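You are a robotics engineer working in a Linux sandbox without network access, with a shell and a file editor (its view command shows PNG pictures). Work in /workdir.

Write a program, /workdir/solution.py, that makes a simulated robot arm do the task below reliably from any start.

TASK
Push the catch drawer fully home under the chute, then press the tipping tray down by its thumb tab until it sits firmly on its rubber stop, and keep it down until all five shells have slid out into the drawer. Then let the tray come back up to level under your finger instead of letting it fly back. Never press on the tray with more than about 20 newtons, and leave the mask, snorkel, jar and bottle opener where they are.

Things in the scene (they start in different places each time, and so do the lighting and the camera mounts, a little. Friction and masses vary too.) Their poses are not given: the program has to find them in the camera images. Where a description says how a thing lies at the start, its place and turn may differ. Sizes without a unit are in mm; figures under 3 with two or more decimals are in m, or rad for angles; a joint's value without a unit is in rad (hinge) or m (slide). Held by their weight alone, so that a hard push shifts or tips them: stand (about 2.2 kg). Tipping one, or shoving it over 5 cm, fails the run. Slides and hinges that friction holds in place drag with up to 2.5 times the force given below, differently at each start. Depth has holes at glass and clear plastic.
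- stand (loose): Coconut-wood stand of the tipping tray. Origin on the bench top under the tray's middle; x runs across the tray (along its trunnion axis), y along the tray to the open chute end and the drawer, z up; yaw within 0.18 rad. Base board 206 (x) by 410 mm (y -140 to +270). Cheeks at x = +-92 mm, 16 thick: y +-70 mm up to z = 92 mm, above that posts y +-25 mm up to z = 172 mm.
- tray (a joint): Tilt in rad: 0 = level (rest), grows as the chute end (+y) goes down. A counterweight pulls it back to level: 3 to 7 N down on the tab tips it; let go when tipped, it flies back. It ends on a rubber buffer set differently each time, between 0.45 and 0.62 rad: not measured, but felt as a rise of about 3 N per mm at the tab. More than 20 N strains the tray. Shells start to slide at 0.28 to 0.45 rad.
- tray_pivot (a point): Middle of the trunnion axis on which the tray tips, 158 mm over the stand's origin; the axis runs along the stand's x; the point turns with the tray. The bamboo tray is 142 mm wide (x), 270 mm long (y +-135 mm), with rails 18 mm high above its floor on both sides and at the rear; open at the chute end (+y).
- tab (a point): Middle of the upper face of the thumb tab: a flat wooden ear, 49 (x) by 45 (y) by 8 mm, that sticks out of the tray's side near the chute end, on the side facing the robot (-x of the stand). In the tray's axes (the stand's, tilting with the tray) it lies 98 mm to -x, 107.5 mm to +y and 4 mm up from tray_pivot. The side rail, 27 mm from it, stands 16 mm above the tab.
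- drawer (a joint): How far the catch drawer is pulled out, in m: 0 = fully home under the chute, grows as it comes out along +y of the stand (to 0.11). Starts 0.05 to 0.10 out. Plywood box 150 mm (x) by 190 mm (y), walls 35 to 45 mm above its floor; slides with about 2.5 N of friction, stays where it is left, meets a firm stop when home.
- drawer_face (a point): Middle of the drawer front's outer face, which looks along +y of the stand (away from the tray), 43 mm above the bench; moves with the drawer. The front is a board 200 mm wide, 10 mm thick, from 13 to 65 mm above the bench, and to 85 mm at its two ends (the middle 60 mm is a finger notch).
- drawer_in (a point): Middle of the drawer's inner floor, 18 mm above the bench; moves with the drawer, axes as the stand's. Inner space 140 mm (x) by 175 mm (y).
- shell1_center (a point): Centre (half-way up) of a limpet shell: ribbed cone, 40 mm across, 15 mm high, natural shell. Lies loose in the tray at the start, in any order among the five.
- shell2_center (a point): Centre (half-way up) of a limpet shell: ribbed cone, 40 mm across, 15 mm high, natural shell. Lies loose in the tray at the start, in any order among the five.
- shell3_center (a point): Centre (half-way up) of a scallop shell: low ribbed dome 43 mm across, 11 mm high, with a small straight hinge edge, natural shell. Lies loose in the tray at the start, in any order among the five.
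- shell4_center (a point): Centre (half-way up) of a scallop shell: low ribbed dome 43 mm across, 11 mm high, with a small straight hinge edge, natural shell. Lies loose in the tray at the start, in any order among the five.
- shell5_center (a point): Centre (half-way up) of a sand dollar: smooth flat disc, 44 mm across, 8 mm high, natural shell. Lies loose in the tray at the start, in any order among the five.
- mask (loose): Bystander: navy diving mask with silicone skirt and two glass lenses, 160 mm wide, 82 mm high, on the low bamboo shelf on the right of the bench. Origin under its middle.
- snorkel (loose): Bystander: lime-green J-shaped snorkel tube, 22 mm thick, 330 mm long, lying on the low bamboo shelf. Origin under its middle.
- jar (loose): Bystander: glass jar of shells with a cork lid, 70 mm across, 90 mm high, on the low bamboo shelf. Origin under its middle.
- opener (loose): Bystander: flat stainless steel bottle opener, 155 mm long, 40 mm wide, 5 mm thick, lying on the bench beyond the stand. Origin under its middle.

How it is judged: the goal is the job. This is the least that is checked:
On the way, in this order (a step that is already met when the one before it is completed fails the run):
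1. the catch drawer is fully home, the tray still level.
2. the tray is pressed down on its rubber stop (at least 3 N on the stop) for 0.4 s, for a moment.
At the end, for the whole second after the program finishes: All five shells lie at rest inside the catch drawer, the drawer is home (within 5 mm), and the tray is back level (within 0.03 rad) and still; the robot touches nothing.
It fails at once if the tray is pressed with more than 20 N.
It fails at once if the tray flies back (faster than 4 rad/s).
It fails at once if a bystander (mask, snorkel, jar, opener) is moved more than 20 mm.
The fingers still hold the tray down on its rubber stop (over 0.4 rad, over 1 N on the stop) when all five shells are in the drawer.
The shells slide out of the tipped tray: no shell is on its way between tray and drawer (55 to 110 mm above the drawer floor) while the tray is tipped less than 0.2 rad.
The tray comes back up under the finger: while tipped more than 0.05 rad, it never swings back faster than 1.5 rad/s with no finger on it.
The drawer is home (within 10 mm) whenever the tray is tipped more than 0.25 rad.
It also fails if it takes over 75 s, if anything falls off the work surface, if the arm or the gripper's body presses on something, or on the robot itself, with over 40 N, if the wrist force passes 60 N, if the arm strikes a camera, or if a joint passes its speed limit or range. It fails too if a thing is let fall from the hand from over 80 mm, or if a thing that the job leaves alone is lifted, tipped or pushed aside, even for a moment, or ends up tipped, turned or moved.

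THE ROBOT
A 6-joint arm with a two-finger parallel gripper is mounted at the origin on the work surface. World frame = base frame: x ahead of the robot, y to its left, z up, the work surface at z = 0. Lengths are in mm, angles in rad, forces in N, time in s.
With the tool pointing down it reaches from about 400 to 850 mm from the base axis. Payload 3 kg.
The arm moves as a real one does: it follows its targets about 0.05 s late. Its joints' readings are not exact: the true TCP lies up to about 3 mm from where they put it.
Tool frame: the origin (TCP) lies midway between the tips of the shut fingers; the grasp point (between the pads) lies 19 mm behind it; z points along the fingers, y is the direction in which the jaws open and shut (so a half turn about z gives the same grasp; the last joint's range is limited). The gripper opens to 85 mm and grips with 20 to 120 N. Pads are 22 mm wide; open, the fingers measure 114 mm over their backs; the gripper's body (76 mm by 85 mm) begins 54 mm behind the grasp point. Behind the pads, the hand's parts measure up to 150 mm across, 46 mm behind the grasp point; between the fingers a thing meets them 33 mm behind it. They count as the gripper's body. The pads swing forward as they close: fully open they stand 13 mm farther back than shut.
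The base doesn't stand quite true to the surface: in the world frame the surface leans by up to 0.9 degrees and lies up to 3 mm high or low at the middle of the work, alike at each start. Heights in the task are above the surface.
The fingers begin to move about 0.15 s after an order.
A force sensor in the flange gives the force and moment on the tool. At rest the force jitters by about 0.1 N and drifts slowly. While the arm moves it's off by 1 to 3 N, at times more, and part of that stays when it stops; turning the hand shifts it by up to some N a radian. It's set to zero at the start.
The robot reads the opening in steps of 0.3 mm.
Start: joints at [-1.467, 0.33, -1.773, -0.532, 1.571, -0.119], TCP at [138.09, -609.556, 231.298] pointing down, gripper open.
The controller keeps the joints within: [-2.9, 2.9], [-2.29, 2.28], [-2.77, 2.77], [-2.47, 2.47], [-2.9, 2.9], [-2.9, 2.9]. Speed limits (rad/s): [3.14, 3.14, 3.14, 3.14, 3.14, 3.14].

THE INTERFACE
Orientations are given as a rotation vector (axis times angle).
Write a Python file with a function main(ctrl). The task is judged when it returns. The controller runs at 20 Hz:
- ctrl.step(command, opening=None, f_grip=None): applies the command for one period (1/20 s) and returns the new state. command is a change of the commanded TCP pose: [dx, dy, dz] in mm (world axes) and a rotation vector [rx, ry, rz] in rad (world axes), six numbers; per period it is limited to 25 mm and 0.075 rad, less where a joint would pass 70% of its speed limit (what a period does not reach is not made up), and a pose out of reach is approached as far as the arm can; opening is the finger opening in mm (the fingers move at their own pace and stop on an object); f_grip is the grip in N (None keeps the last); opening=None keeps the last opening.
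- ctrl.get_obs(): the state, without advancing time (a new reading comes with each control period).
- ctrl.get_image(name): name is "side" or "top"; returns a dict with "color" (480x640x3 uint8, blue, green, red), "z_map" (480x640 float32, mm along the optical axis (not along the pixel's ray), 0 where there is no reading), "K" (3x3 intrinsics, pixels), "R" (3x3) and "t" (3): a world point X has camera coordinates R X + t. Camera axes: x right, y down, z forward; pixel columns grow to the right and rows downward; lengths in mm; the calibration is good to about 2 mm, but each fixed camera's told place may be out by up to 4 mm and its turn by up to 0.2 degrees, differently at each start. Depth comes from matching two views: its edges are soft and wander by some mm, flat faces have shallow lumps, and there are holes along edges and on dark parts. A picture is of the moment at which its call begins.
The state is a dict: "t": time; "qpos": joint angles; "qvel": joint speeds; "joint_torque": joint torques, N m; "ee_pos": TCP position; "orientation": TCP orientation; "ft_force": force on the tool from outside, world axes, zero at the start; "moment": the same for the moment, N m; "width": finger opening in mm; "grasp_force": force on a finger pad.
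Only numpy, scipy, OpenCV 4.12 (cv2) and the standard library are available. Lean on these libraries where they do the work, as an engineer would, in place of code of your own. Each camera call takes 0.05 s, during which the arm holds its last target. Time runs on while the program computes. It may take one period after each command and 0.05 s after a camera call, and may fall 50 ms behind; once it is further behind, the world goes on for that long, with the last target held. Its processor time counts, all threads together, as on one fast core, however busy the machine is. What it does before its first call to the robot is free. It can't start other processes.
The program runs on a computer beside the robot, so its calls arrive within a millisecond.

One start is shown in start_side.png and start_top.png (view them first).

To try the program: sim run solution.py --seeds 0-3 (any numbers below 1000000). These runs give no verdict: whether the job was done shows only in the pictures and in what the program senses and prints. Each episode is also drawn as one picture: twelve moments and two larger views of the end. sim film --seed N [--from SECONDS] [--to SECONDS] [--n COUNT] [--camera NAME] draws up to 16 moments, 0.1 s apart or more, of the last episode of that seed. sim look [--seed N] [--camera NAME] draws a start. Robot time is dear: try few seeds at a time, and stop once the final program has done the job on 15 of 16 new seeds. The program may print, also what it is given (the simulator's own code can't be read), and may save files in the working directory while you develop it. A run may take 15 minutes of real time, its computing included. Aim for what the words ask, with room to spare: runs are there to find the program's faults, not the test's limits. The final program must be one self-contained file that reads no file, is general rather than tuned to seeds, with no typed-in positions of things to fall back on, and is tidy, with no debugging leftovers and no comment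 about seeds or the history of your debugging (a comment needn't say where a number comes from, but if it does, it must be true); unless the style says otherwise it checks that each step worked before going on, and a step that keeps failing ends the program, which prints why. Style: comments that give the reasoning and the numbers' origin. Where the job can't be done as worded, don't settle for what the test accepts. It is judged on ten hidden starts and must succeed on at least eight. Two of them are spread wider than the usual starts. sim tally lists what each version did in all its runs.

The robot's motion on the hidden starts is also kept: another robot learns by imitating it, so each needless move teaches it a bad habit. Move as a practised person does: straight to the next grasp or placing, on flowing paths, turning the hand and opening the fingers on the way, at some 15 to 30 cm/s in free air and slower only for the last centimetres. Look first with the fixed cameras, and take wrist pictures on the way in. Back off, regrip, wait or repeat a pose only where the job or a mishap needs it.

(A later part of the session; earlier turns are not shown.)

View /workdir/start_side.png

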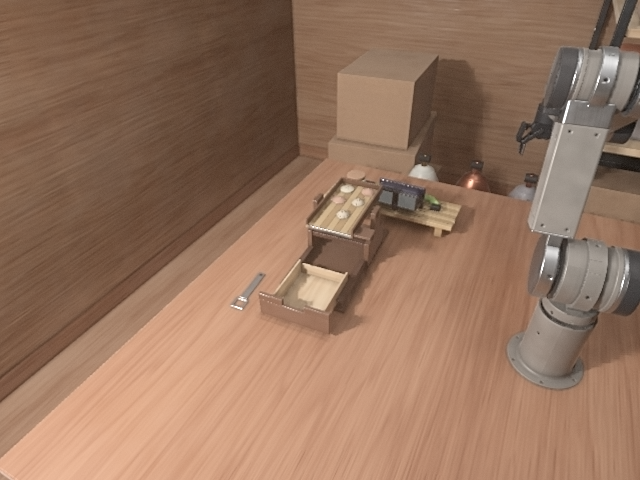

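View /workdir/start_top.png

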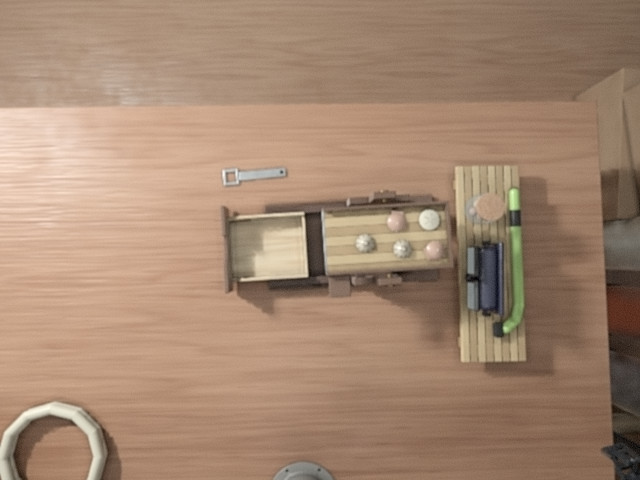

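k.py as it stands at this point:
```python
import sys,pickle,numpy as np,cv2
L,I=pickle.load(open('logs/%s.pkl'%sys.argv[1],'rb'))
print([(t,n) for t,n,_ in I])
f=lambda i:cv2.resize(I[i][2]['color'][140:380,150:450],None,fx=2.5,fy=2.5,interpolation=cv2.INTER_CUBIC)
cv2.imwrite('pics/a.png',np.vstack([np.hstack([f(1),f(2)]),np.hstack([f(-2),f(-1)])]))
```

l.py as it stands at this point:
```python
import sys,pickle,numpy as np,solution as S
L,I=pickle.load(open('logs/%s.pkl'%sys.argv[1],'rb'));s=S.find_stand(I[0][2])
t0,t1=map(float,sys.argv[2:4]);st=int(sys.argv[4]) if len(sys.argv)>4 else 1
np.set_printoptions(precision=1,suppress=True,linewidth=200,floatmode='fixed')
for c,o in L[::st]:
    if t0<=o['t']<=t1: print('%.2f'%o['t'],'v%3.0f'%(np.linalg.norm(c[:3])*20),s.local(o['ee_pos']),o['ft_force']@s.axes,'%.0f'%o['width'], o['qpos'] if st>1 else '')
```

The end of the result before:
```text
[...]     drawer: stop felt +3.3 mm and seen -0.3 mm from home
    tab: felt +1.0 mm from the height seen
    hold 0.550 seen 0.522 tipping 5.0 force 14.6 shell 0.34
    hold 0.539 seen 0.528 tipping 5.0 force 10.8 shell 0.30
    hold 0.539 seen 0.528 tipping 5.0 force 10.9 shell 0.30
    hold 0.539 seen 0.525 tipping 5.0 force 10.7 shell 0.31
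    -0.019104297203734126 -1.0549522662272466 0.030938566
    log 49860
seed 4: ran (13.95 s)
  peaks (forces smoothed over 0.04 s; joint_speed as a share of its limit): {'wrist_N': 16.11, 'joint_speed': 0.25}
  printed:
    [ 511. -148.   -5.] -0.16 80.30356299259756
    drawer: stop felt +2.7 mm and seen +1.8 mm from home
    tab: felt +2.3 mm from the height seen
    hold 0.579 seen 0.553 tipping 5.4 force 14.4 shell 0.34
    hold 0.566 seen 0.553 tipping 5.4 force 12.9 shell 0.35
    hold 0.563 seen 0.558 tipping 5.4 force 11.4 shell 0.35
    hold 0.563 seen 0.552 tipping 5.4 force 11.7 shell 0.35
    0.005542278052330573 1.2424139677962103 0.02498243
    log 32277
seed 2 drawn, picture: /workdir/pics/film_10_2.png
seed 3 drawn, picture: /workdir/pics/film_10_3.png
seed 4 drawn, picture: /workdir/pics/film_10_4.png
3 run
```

```bash
cd /workdir; cat > k.py <<'E'
import sys,pickle,numpy as np,cv2
R=[]
for k in sys.argv[1:]:
    L,I=pickle.load(open('logs/%s.pkl'%k,'rb'))
    f=lambda i:cv2.resize(I[i][2]['color'][140:380,170:470],None,fx=1.9,fy=1.9,interpolation=cv2.INTER_CUBIC)
    R.append(np.hstack([f(1),f(2),f(-1)]))
cv2.imwrite('pics/a.png',np.vstack(R))
E
python3 k.py 12272 49860 32277; python3 l.py 32277 4.3 13;python3 l.py 49860 9.3 10.7
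```

View /workdir/pics/a.png

View /workdir/pics/film_10_4.png

```text
4.30 v 64 [ -0.8 377.6  50.5] [ 4.0 -0.3 -0.8] 0 
4.35 v 50 [ -0.9 374.9  47.9] [ 3.1  0.5 -0.3] 0 
4.40 v 50 [ -0.9 371.9  46.7] [2.8 1.2 1.0] 0 
4.45 v 50 [ -0.9 368.7  45.6] [3.1 0.5 0.6] 0 
4.50 v 50 [ -0.9 365.4  44.5] [4.0 1.1 0.4] 0 
4.55 v 50 [ -1.1 362.3  43.3] [3.4 1.5 0.2] 0 
4.60 v 50 [ -1.0 359.7  42.6] [3.0 6.5 4.6] -0 
4.65 v 50 [ -1.1 356.9  41.6] [4.8 6.4 4.9] -0 
4.70 v 55 [ -1.4 354.0  40.8] [4.2 5.8 4.6] -0 
4.75 v 63 [ -1.4 351.2  40.6] [4.7 6.0 5.9] -0 
4.80 v 72 [ -1.4 348.2  40.6] [5.2 5.5 5.4] -0 
4.85 v 83 [ -1.4 344.7  40.6] [6.0 6.8 5.4] -0 
4.90 v 95 [ -1.4 340.6  40.7] [7.5 7.3 3.3] -0 
4.95 v110 [ -1.3 335.7  40.7] [5.9 6.7 3.2] -0 
5.00 v110 [ -1.3 330.2  40.7] [7.5 7.5 2.7] -0 
5.05 v110 [ -1.2 324.6  40.7] [8.0 7.2 2.0] -0 
5.10 v110 [ -1.3 319.1  40.6] [8.0 7.5 1.9] -0 
5.15 v110 [ -1.2 313.6  40.6] [7.7 7.8 2.0] -0 
5.20 v110 [ -1.3 308.1  40.6] [8.4 6.1 1.9] -0 
5.25 v 90 [ -1.2 302.8  40.6] [8.2 5.8 1.8] -0 
5.30 v 72 [ -1.2 298.3  40.6] [8.0 6.4 1.9] -0 
5.35 v 57 [ -1.2 294.7  40.6] [6.3 5.3 1.1] -0 
5.40 v 46 [ -1.2 291.9  40.6] [7.7 6.7 1.7] -0 
5.45 v 37 [ -1.2 289.6  40.6] [7.7 5.9 1.2] -0 
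5.50 v 29 [ -1.2 287.8  40.6] [7.4 5.6 1.9] -0 
5.55 v 24 [ -1.2 286.4  40.6] [7.5 5.9 1.4] -0 
5.60 v 19 [ -1.3 285.3  40.6] [7.3 6.7 1.3] -0 
5.65 v 15 [ -1.3 284.3  40.6] [7.7 6.0 0.8] -0 
5.70 v 12 [ -1.3 283.6  40.6] [8.2 6.1 1.6] -0 
5.75 v 12 [ -1.3 283.0  40.6] [7.1 6.4 1.4] -0 
5.80 v 12 [ -1.3 282.5  40.6] [7.5 6.2 1.2] -0 
5.85 v 12 [ -1.3 281.9  40.6] [7.7 6.1 1.4] -0 
5.90 v 12 [ -1.3 281.4  40.6] [ 7.7 10.8  1.7] -0 
6.00 v 15 [ -1.4 281.3  40.7] [ 5.9 11.5 -2.2] -0 
6.05 v 42 [ -1.3 281.3  41.0] [ 2.5  9.5 -7.3] -0 
6.10 v 71 [ -1.3 281.3  41.9] [ 6.0  9.6 -6.1] -0 
6.15 v 99 [ -2.2 281.4  42.9] [ 3.5  0.2 -2.4] -0 
6.20 v115 [ -2.0 283.2  46.3] [ 4.2  1.0 -0.0] -0 
6.25 v132 [ -2.2 285.5  51.4] [3.5 0.6 0.5] -0 
6.30 v160 [ -3.4 287.5  57.7] [ 2.0 -0.6 -0.4] -0 
6.35 v188 [ -4.5 289.2  66.1] [ 2.1 -0.8 -0.9] -0 
6.40 v217 [ -5.4 290.4  76.9] [5.3 0.7 0.6] -0 
6.45 v238 [ -8.6 289.9  87.8] [ 4.3  1.4 -0.9] -0 
6.50 v246 [-13.5 288.0  98.5] [3.7 1.0 0.5] 0 
6.55 v251 [-19.2 285.7 109.1] [4.9 1.0 0.8] 0 
6.60 v261 [-25.4 282.4 119.3] [3.9 1.9 0.5] 0 
6.65 v272 [-31.5 276.7 129.1] [3.9 0.9 0.6] 0 
6.70 v272 [-37.5 269.2 138.5] [ 4.1  0.0 -0.1] 0 
6.75 v272 [-43.2 260.5 147.3] [3.1 1.1 1.2] 0 
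6.80 v272 [-49.0 251.2 155.4] [ 2.7  2.0 -0.3] 0 
6.85 v272 [-54.6 241.4 163.0] [ 3.2  0.8 -0.4] 0 
6.90 v272 [-60.1 231.0 169.9] [4.5 1.6 1.3] 0 
6.95 v272 [-65.5 220.2 176.3] [3.9 1.9 2.2] 0 
7.00 v272 [-70.8 209.1 182.1] [3.9 0.4 1.5] 0 
7.05 v272 [-76.0 197.6 187.3] [4.2 1.1 1.2] 0 
7.10 v270 [-81.1 185.7 191.7] [3.0 0.6 0.5] 0 
7.15 v248 [-85.9 173.7 195.0] [ 3.9 -0.8  1.2] 0 
7.20 v220 [-91.1 162.1 195.9] [ 3.2 -0.3  1.2] 0 
7.25 v191 [-95.5 151.7 195.3] [3.2 0.4 0.1] 0 
7.30 v163 [-98.0 142.7 194.5] [4.6 0.1 1.8] 0 
7.35 v135 [-99.8 135.2 192.7] [3.5 0.2 1.3] 0 
7.40 v110 [-101.0  129.3  190.5] [ 2.8 -0.1 -0.2] 0 
7.45 v103 [-101.2  125.0  188.9] [3.0 0.1 1.1] 0 
7.50 v 95 [-101.2  122.1  185.6] [2.4 0.2 1.3] 0 
7.55 v 67 [-101.1  120.3  181.7] [3.6 0.5 1.8] 0 
7.60 v 39 [-101.0  119.2  178.6] [3.6 0.8 0.4] 0 
7.65 v 25 [-100.9  118.6  176.6] [3.2 0.8 0.5] 0 
7.70 v 25 [-100.9  118.5  175.1] [3.7 0.7 0.7] 0 
7.75 v 25 [-100.8  118.4  173.8] [3.9 1.1 0.5] 0 
7.80 v 25 [-100.8  118.3  172.4] [4.5 0.8 0.3] 0 
7.85 v 25 [-100.8  118.2  171.0] [4.2 0.9 1.1] 0 
7.90 v 25 [-100.9  118.2  169.6] [3.9 1.5 0.8] 0 
7.95 v 25 [-100.9  118.1  168.2] [3.2 2.0 1.0] 0 
8.00 v 25 [-100.9  118.1  166.9] [3.4 1.8 0.8] 0 
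8.05 v 25 [-100.7  118.1  165.8] [0.3 2.2 5.9] -0 
8.10 v 25 [-100.8  118.1  164.5] [0.6 1.3 5.2] -0 
8.15 v 54 [-100.7  118.2  163.0] [0.8 0.8 6.7] -0 
8.20 v 73 [-100.7  118.2  160.3] [0.9 1.1 6.1] -0 
8.25 v 98 [-100.7  118.1  156.5] [0.5 0.4 7.7] -0 
8.30 v110 [-100.7  117.8  151.7] [0.1 1.1 7.4] -0 
8.35 v110 [-100.7  117.2  146.3] [1.4 0.5 5.9] -0 
8.40 v110 [-100.7  116.4  140.8] [1.0 0.4 5.5] -0 
8.45 v109 [-100.7  115.3  135.4] [ 0.8 -0.0  5.8] -0 
8.50 v 89 [-100.7  114.0  130.3] [1.4 0.5 5.3] -0 
8.55 v 71 [-100.7  112.8  126.0] [3.2 1.4 5.1] -0 
8.60 v 53 [-100.6  111.8  122.7] [3.4 1.3 5.0] -0 
8.65 v 32 [-100.6  110.9  120.3] [4.5 1.5 5.3] -0 
8.70 v 21 [-100.6  110.4  118.8] [4.9 2.6 5.3] -0 
8.75 v 21 [-100.6  109.9  117.8] [4.5 2.8 4.7] -0 
8.80 v 21 [-100.7  109.6  116.8] [5.3 3.6 5.6] -0 
8.85 v 21 [-100.7  109.1  115.9] [5.1 3.5 4.9] -0 
8.90 v 21 [-100.7  108.7  114.9] [6.5 4.7 5.7] -0 
8.95 v 21 [-100.7  108.3  114.0] [6.7 4.6 5.3] -0 
9.00 v 21 [-100.7  107.8  113.0] [7.2 5.1 4.0] -0 
9.05 v 21 [-100.7  107.4  112.0] [6.3 4.9 4.7] -0 
9.10 v 21 [-100.7  107.0  111.1] [6.6 4.6 5.3] -0 
9.15 v 21 [-100.7  106.5  110.1] [6.9 5.7 5.3] -0 
9.20 v 21 [-100.7  106.1  109.2] [6.2 5.5 5.0] -0 
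9.25 v 21 [-100.7  105.6  108.3] [5.9 4.7 4.9] -0 
9.30 v 21 [-100.8  105.1  107.3] [6.3 4.1 4.2] -0 
9.35 v 21 [-100.8  104.6  106.4] [4.0 3.5 5.5] -0 
9.40 v 21 [-100.9  104.1  105.4] [5.3 3.8 4.7] -0 
9.45 v 21 [-100.9  103.5  104.5] [6.1 3.4 5.2] -0 
9.50 v 21 [-101.0  103.0  103.5] [4.1 2.8 5.0] -0 
9.55 v 21 [-101.1  102.5  102.5] [4.7 3.2 5.6] -0 
9.60 v 21 [-100.9  102.0  101.8] [ 0.3  6.5 12.8] -0 
9.65 v 15 [-100.7  101.9  101.5] [ 2.2  8.4 13.2] -0 
9.70 v  0 [-100.6  101.9  101.5] [ 3.9  8.5 13.6] -0 
9.75 v  9 [-100.6  101.9  101.5] [ 4.1  8.4 13.5] -0 
9.80 v  4 [-100.6  101.9  101.5] [ 4.0  8.3 13.4] -0 
9.85 v  6 [-100.6  101.9  101.5] [ 4.1  8.0 13.2] -0 
9.90 v  4 [-100.6  101.9  101.5] [ 4.0  8.0 13.2] -0 
10.00 v  5 [-100.6  101.9  101.5] [ 3.9  8.0 13.4] -0 
10.05 v  5 [-100.7  101.9  101.5] [ 4.4  8.4 14.7] -0 
10.10 v  8 [-100.8  101.8  101.5] [10.7  8.5 13.4] -0 
10.15 v  4 [-101.0  101.8  101.7] [13.8  8.5 11.1] -0 
10.20 v  0 [-101.2  101.8  101.7] [10.3  9.2 12.5] -0 
10.25 v  7 [-101.2  101.8  101.7] [11.3  8.8 10.9] -0 
10.35 v  0 [-101.5  101.8  101.8] [ 9.4  8.4 11.4] -0 
10.40 v  4 [-101.4  101.8  101.8] [ 8.5  8.5 10.3] -0 
10.45 v  0 [-101.5  101.8  101.8] [10.7  8.5 10.5] -0 
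10.50 v  2 [-101.6  101.8  101.9] [11.2  8.3  9.7] -0 
10.55 v  0 [-101.6  101.8  101.9] [12.3  8.7  9.5] -0 
10.60 v  0 [-101.6  101.8  101.9] [12.4  8.8  9.2] -0 
10.70 v  0 [-101.6  101.8  101.9] [12.2  9.0  9.3] -0 
10.75 v  0 [-101.6  101.8  101.9] [12.1  9.1  9.1] -0 
10.80 v  0 [-101.6  101.8  101.9] [12.3  8.7  9.3] -0 
10.85 v  0 [-101.6  101.8  101.9] [12.0  9.2  9.1] -0 
10.90 v  0 [-101.6  101.8  101.9] [12.0  8.9  9.2] -0 
10.95 v  0 [-101.6  101.8  101.9] [12.1  8.9  9.4] -0 
11.05 v 11 [-101.7  101.8  101.9] [7.3 8.3 9.4] -0 
11.10 v 22 [-102.1  101.8  102.1] [8.4 7.8 8.1] -0 
11.15 v 33 [-102.9  101.7  102.5] [7.2 5.8 5.7] -0 
11.20 v 44 [-103.9  101.6  103.1] [6.6 3.7 3.2] -0 
11.25 v 54 [-104.7  102.1  104.5] [5.1 3.6 2.1] -0 
11.30 v 65 [-104.5  103.4  107.2] [2.0 4.7 2.5] -0 
11.35 v 76 [-104.5  104.9  110.3] [1.2 4.2 2.2] -0 
11.40 v 76 [-104.4  106.3  113.8] [1.4 5.0 2.3] -0 
11.45 v 76 [-104.3  107.7  117.4] [1.8 5.6 2.8] -0 
11.50 v 76 [-104.2  108.9  121.1] [2.7 4.6 2.5] -0 
11.55 v 81 [-104.1  110.0  124.7] [1.6 4.4 2.7] -0 
11.60 v 86 [-104.0  111.0  128.6] [1.5 4.4 2.5] -0 
11.65 v 86 [-103.9  112.0  132.8] [2.6 4.3 2.9] 0 
11.70 v 86 [-103.8  112.7  137.0] [2.1 3.6 3.1] 0 
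11.75 v 86 [-103.7  113.4  141.2] [2.1 4.5 3.4] 0 
11.80 v 82 [-103.7  113.9  145.4] [2.5 4.4 4.2] 0 
11.85 v 70 [-103.6  114.2  149.4] [2.1 3.0 4.8] 0 
11.90 v 59 [-103.5  114.4  152.9] [1.7 3.0 5.3] 0 
11.95 v 50 [-103.4  114.5  155.8] [1.1 3.2 4.4] 0 
12.00 v 43 [-103.2  114.8  158.7] [ 1.4 -0.6  4.0] -0 
12.05 v 37 [-102.8  115.1  161.5] [ 1.1 -2.0  4.5] -0 
12.10 v 37 [-102.3  115.5  164.1] [ 1.7 -2.3  4.4] -0 
12.15 v 37 [-101.9  115.8  166.6] [ 1.5 -1.9  4.4] -0 
12.20 v 37 [-101.8  116.2  168.7] [ 3.8  0.8 -0.1] -0 
12.25 v 43 [-101.7  116.5  170.9] [ 3.6  1.3 -0.4] -0 
12.30 v 67 [-101.6  116.7  173.6] [ 3.4 -0.1 -0.3] -0 
12.35 v 91 [-101.5  117.0  177.2] [3.6 0.6 1.0] 0 
12.40 v105 [-101.5  117.1  181.9] [4.0 0.1 0.1] 0 
12.45 v 84 [-101.4  117.2  186.9] [ 3.6  0.3 -0.1] 0 
12.50 v 60 [-101.3  117.3  191.2] [3.3 0.2 1.2] 0 
12.55 v 36 [-101.3  117.4  194.3] [3.7 0.5 0.5] 0 
12.60 v 12 [-101.2  117.4  196.1] [3.0 1.2 0.6] 0 
9.33 v 21 [-100.9  106.9  108.7] [-0.5  2.1  3.3] -0 
9.38 v 21 [-100.9  106.5  107.8] [-0.1  2.1  2.8] -0 
9.43 v 21 [-100.9  106.0  106.8] [0.1 2.5 3.3] -0 
9.48 v 21 [-100.9  105.5  105.9] [0.6 1.7 3.7] -0 
9.53 v 21 [-100.9  105.1  105.0] [1.2 2.2 3.9] -0 
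9.58 v 21 [-100.9  104.6  104.1] [1.1 2.4 3.1] -0 
9.63 v 21 [-100.8  104.1  103.3] [-1.2  5.6  8.8] -0 
9.68 v 11 [-100.7  103.9  102.9] [-3.5  7.5 11.7] -0 
9.73 v  4 [-100.7  103.9  102.9] [-2.0  7.3 11.6] -0 
9.78 v  7 [-100.7  103.9  102.9] [-1.6  7.3 11.6] -0 
9.83 v  5 [-100.7  103.9  102.9] [-1.6  7.2 11.6] -0 
9.88 v  6 [-100.7  103.9  102.9] [-1.6  7.1 11.8] -0 
9.93 v  6 [-100.7  103.9  102.9] [-1.8  7.0 11.7] -0 
10.03 v  6 [-100.7  103.9  102.9] [-1.6  7.4 11.4] -0 
10.08 v  6 [-100.7  103.9  102.9] [-1.8  7.2 11.4] -0 
10.13 v  6 [-100.7  103.9  102.9] [-1.9  7.2 11.8] -0 
10.18 v  7 [-100.7  103.9  103.0] [0.9 6.9 9.6] -0 
10.23 v  0 [-100.8  104.0  103.1] [2.3 5.3 8.3] -0 
10.28 v  0 [-100.8  104.0  103.2] [1.9 5.1 8.4] -0 
10.38 v  0 [-100.8  104.0  103.2] [1.8 5.0 8.3] -0 
10.43 v  0 [-100.8  104.0  103.2] [2.0 5.3 8.1] -0 
10.48 v  0 [-100.8  104.0  103.2] [1.8 5.0 8.2] -0 
10.53 v  0 [-100.8  104.0  103.2] [2.1 5.1 8.3] -0 
10.58 v  0 [-100.8  104.0  103.2] [2.3 5.0 8.3] -0 
10.63 v  0 [-100.8  104.0  103.2] [1.8 5.4 8.3] -0
```

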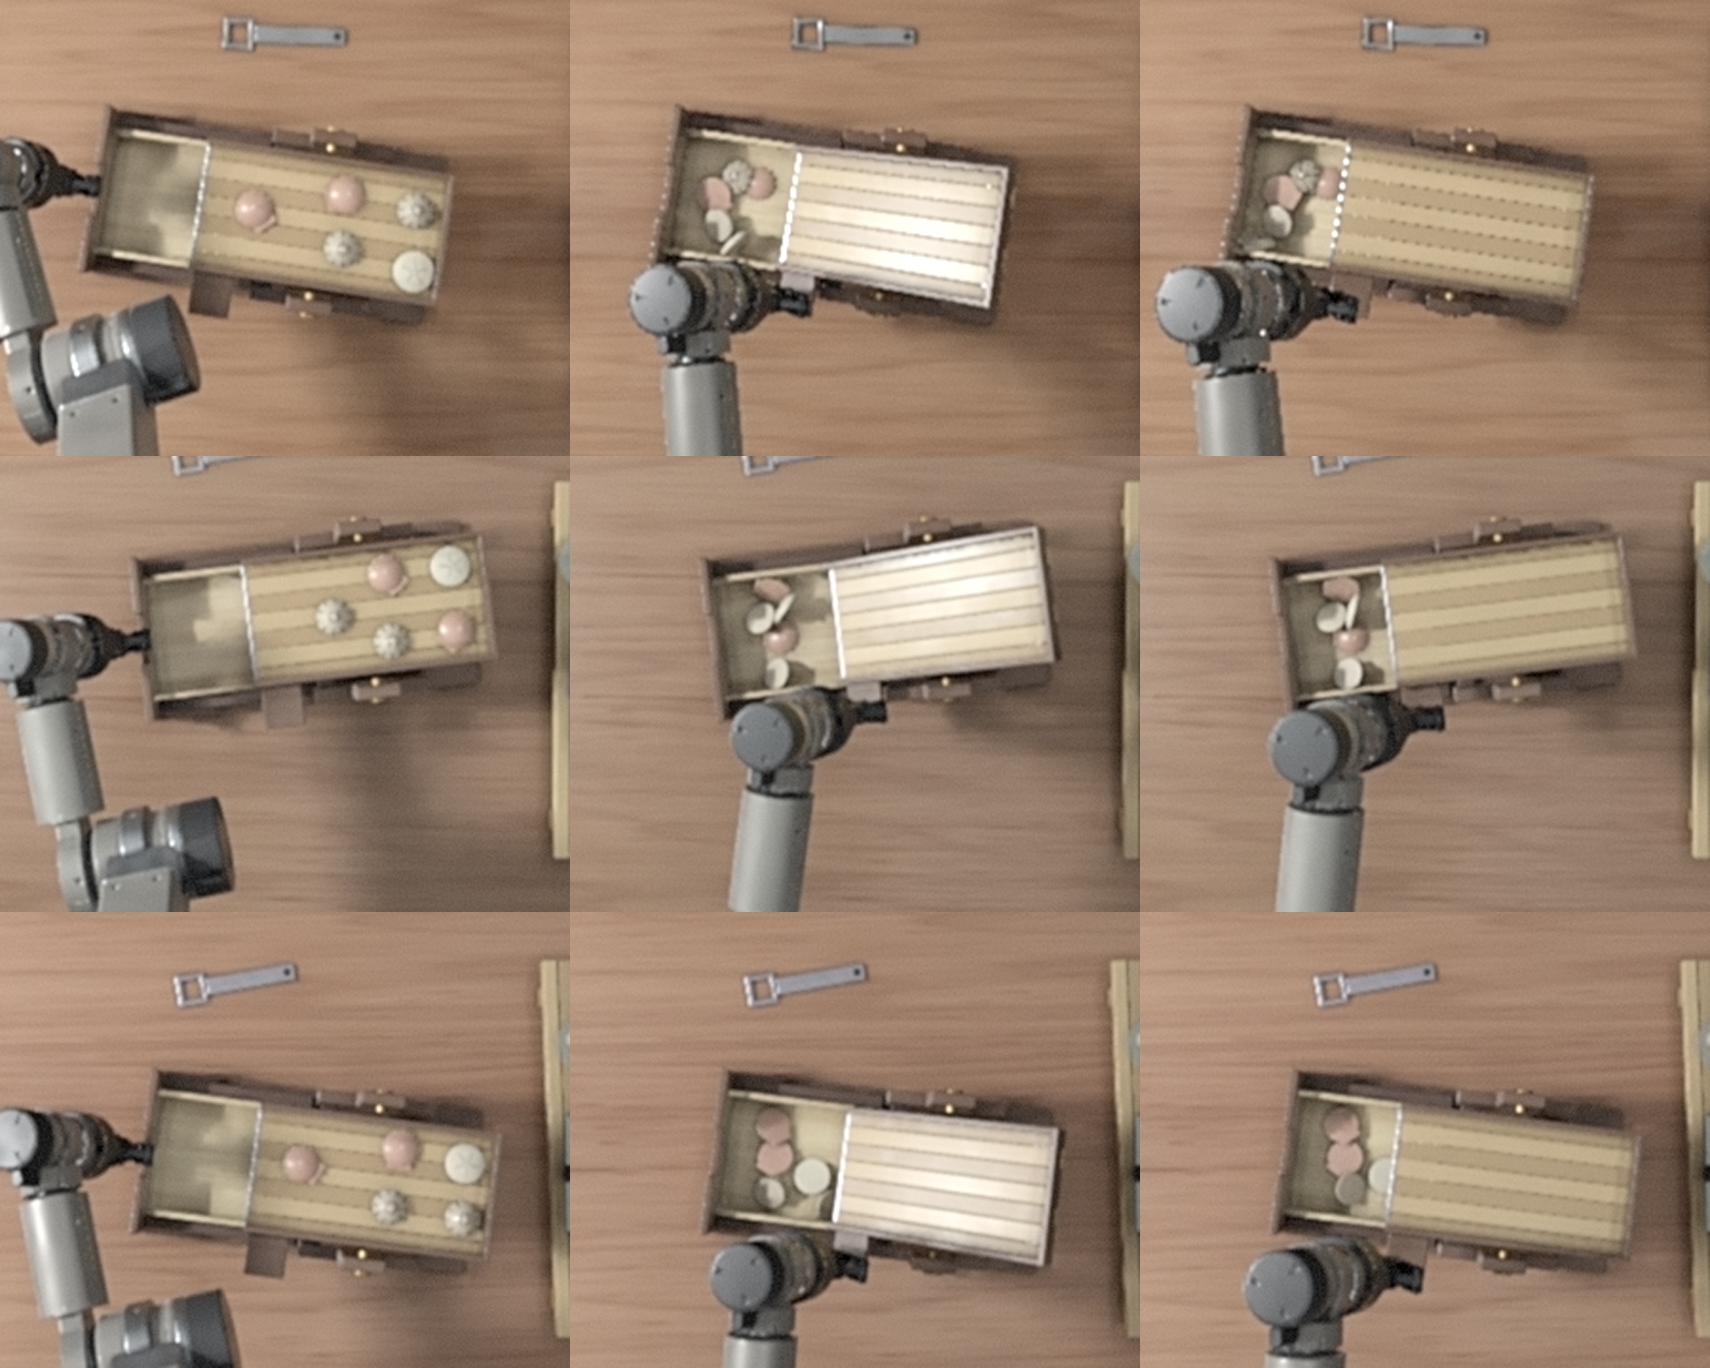

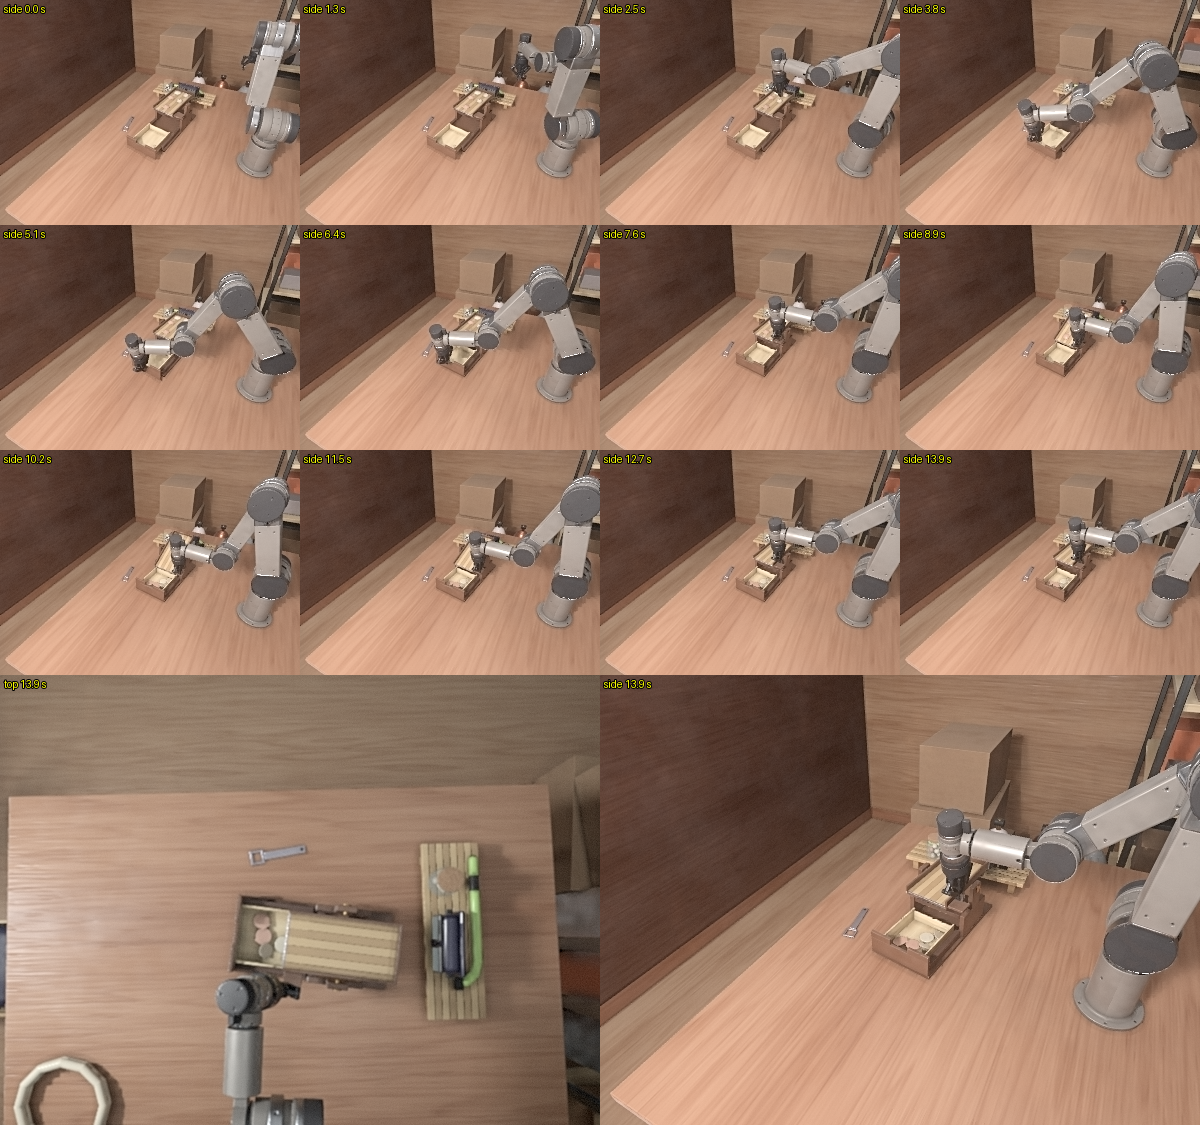

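```bash
cd /workdir; cat > m.py <<'E'
import sys,pickle,numpy as np,solution as S,glob,cv2
from scipy.spatial.transform import Rotation as Ro
np.set_printoptions(precision=2,suppress=True,linewidth=200)
for f in sorted(glob.glob('logs/*.pkl')):
    L,I=pickle.load(open(f,'rb'));s=S.find_stand(I[0][2])
    t=np.array([o['t'] for c,o in L]);F=np.array([o['ft_force'] for c,o in L]);M=np.array([o['moment'] for c,o in L])
    R=Ro.from_rotvec(L[-1][1]['orientation']).as_matrix()
    F=(F-F[-6:].mean(0))@R;M=(M-M[-6:].mean(0))@R*1000
    th=I[3][0]
    for name,k in(('hold',abs(t-th)<.2),('tip',abs(t-(I[2][0]-1.1))<.3)):
        f_,m_=F[k].mean(0),M[k].mean(0)
        p=np.cross(f_,m_)/(f_@f_)
        print(f,name,f_,m_,[ (p+f_*(z-p[2])/f_[2]) for z in(0,160,175)])
# depth residual maps
def maps(im,s):
    a=S.tray_tilt(im,s)
    x, y = np.meshgrid(np.arange(-70, 71, 2.0), np.arange(-140, 141, 2.0), indexing="ij")
    fl=s.world(S.on_tray(np.dstack([x,y,0*x]),a));px=(fl@im['R'].T+im['t'])@im['K'].T;px=(px[...,:2]/px[...,2:]).astype('f4')
    P,ok=S.cloud(im);h=((s.local(P)-S.PIVOT)@[0,np.sin(a),np.cos(a)]).astype('f4');h[~ok]=np.nan
    H=cv2.remap(h,px,None,cv2.INTER_NEAREST);H-=np.nanmedian(H)
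    c=cv2.applyColorMap(np.clip(np.nan_to_num(H)*16+100,0,255).astype('u1'),cv2.COLORMAP_TURBO);c[np.isnan(H)]=0
    return cv2.resize(np.hstack([cv2.remap(im['color'],px,None,1),c]),None,fx=3,fy=3)
out=[]
for f in sorted(glob.glob('logs/*.pkl')):
    L,I=pickle.load(open(f,'rb'));s=S.find_stand(I[0][2])
    out.append(np.hstack([maps(I[0][2],s),maps(I[3][2],s)]))
cv2.imwrite('pics/a.png',np.vstack(out))
L,I=pickle.load(open('logs/32277.pkl','rb'))
cv2.imwrite('pics/b.png',cv2.resize(I[3][2]['color'][220:310,230:330],None,fx=8,fy=8,interpolation=cv2.INTER_CUBIC))
E
python3 m.py
```

View /workdir/pics/a.png

View /workdir/pics/b.png

```text
logs/12272.pkl hold [ -0.38  -2.71 -11.3 ] [376.77  -8.62   4.14] [array([ -1.06, -33.32,   0.  ]), array([  4.28,   5.13, 160.  ]), array([  4.79,   8.74, 175.  ])]
logs/12272.pkl tip [ 0.68  2.39 -5.35] [-519.74  127.71   -6.06] [array([24.07, 97.04,  0.  ]), array([  3.69,  25.61, 160.  ]), array([  1.78,  18.91, 175.  ])]
logs/32277.pkl hold [  6.39  -4.4  -13.21] [ 775.63 1235.64  -43.84] [array([ 93.7 , -58.52,   0.  ]), array([ 16.31,  -5.23, 160.  ]), array([  9.06,  -0.24, 175.  ])]
logs/32277.pkl tip [ 1.84 -1.44 -5.2 ] [283.93 369.07 -20.42] [array([ 71.78, -53.55,   0.  ]), array([ 15.28,  -9.23, 160.  ]), array([  9.99,  -5.07, 175.  ])]
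logs/46690.pkl hold [ -5.75  -1.92 -14.34] [  220.8  -1094.68    23.17] [array([-76.08, -16.23,   0.  ]), array([-11.87,   5.2 , 160.  ]), array([ -5.86,   7.21, 175.  ])]
logs/46690.pkl tip [ 1.72 -4.22 -5.62] [788.64 351.04  -8.1 ] [array([  61.26, -140.79,    0.  ]), array([ 12.4 , -20.58, 160.  ]), array([  7.82,  -9.32, 175.  ])]
logs/49860.pkl hold [  2.64  -2.31 -11.66] [507.54 593.03 -13.09] [array([ 51.01, -43.32,   0.  ]), array([ 14.77, -11.66, 160.  ]), array([ 11.37,  -8.69, 175.  ])]
logs/49860.pkl tip [-0.91  0.24 -5.42] [ -32.3  -159.75   -1.2 ] [array([-29.44,   5.97,   0.  ]), array([ -2.51,  -1.13, 160.  ]), array([  0.01,  -1.8 , 175.  ])]
```

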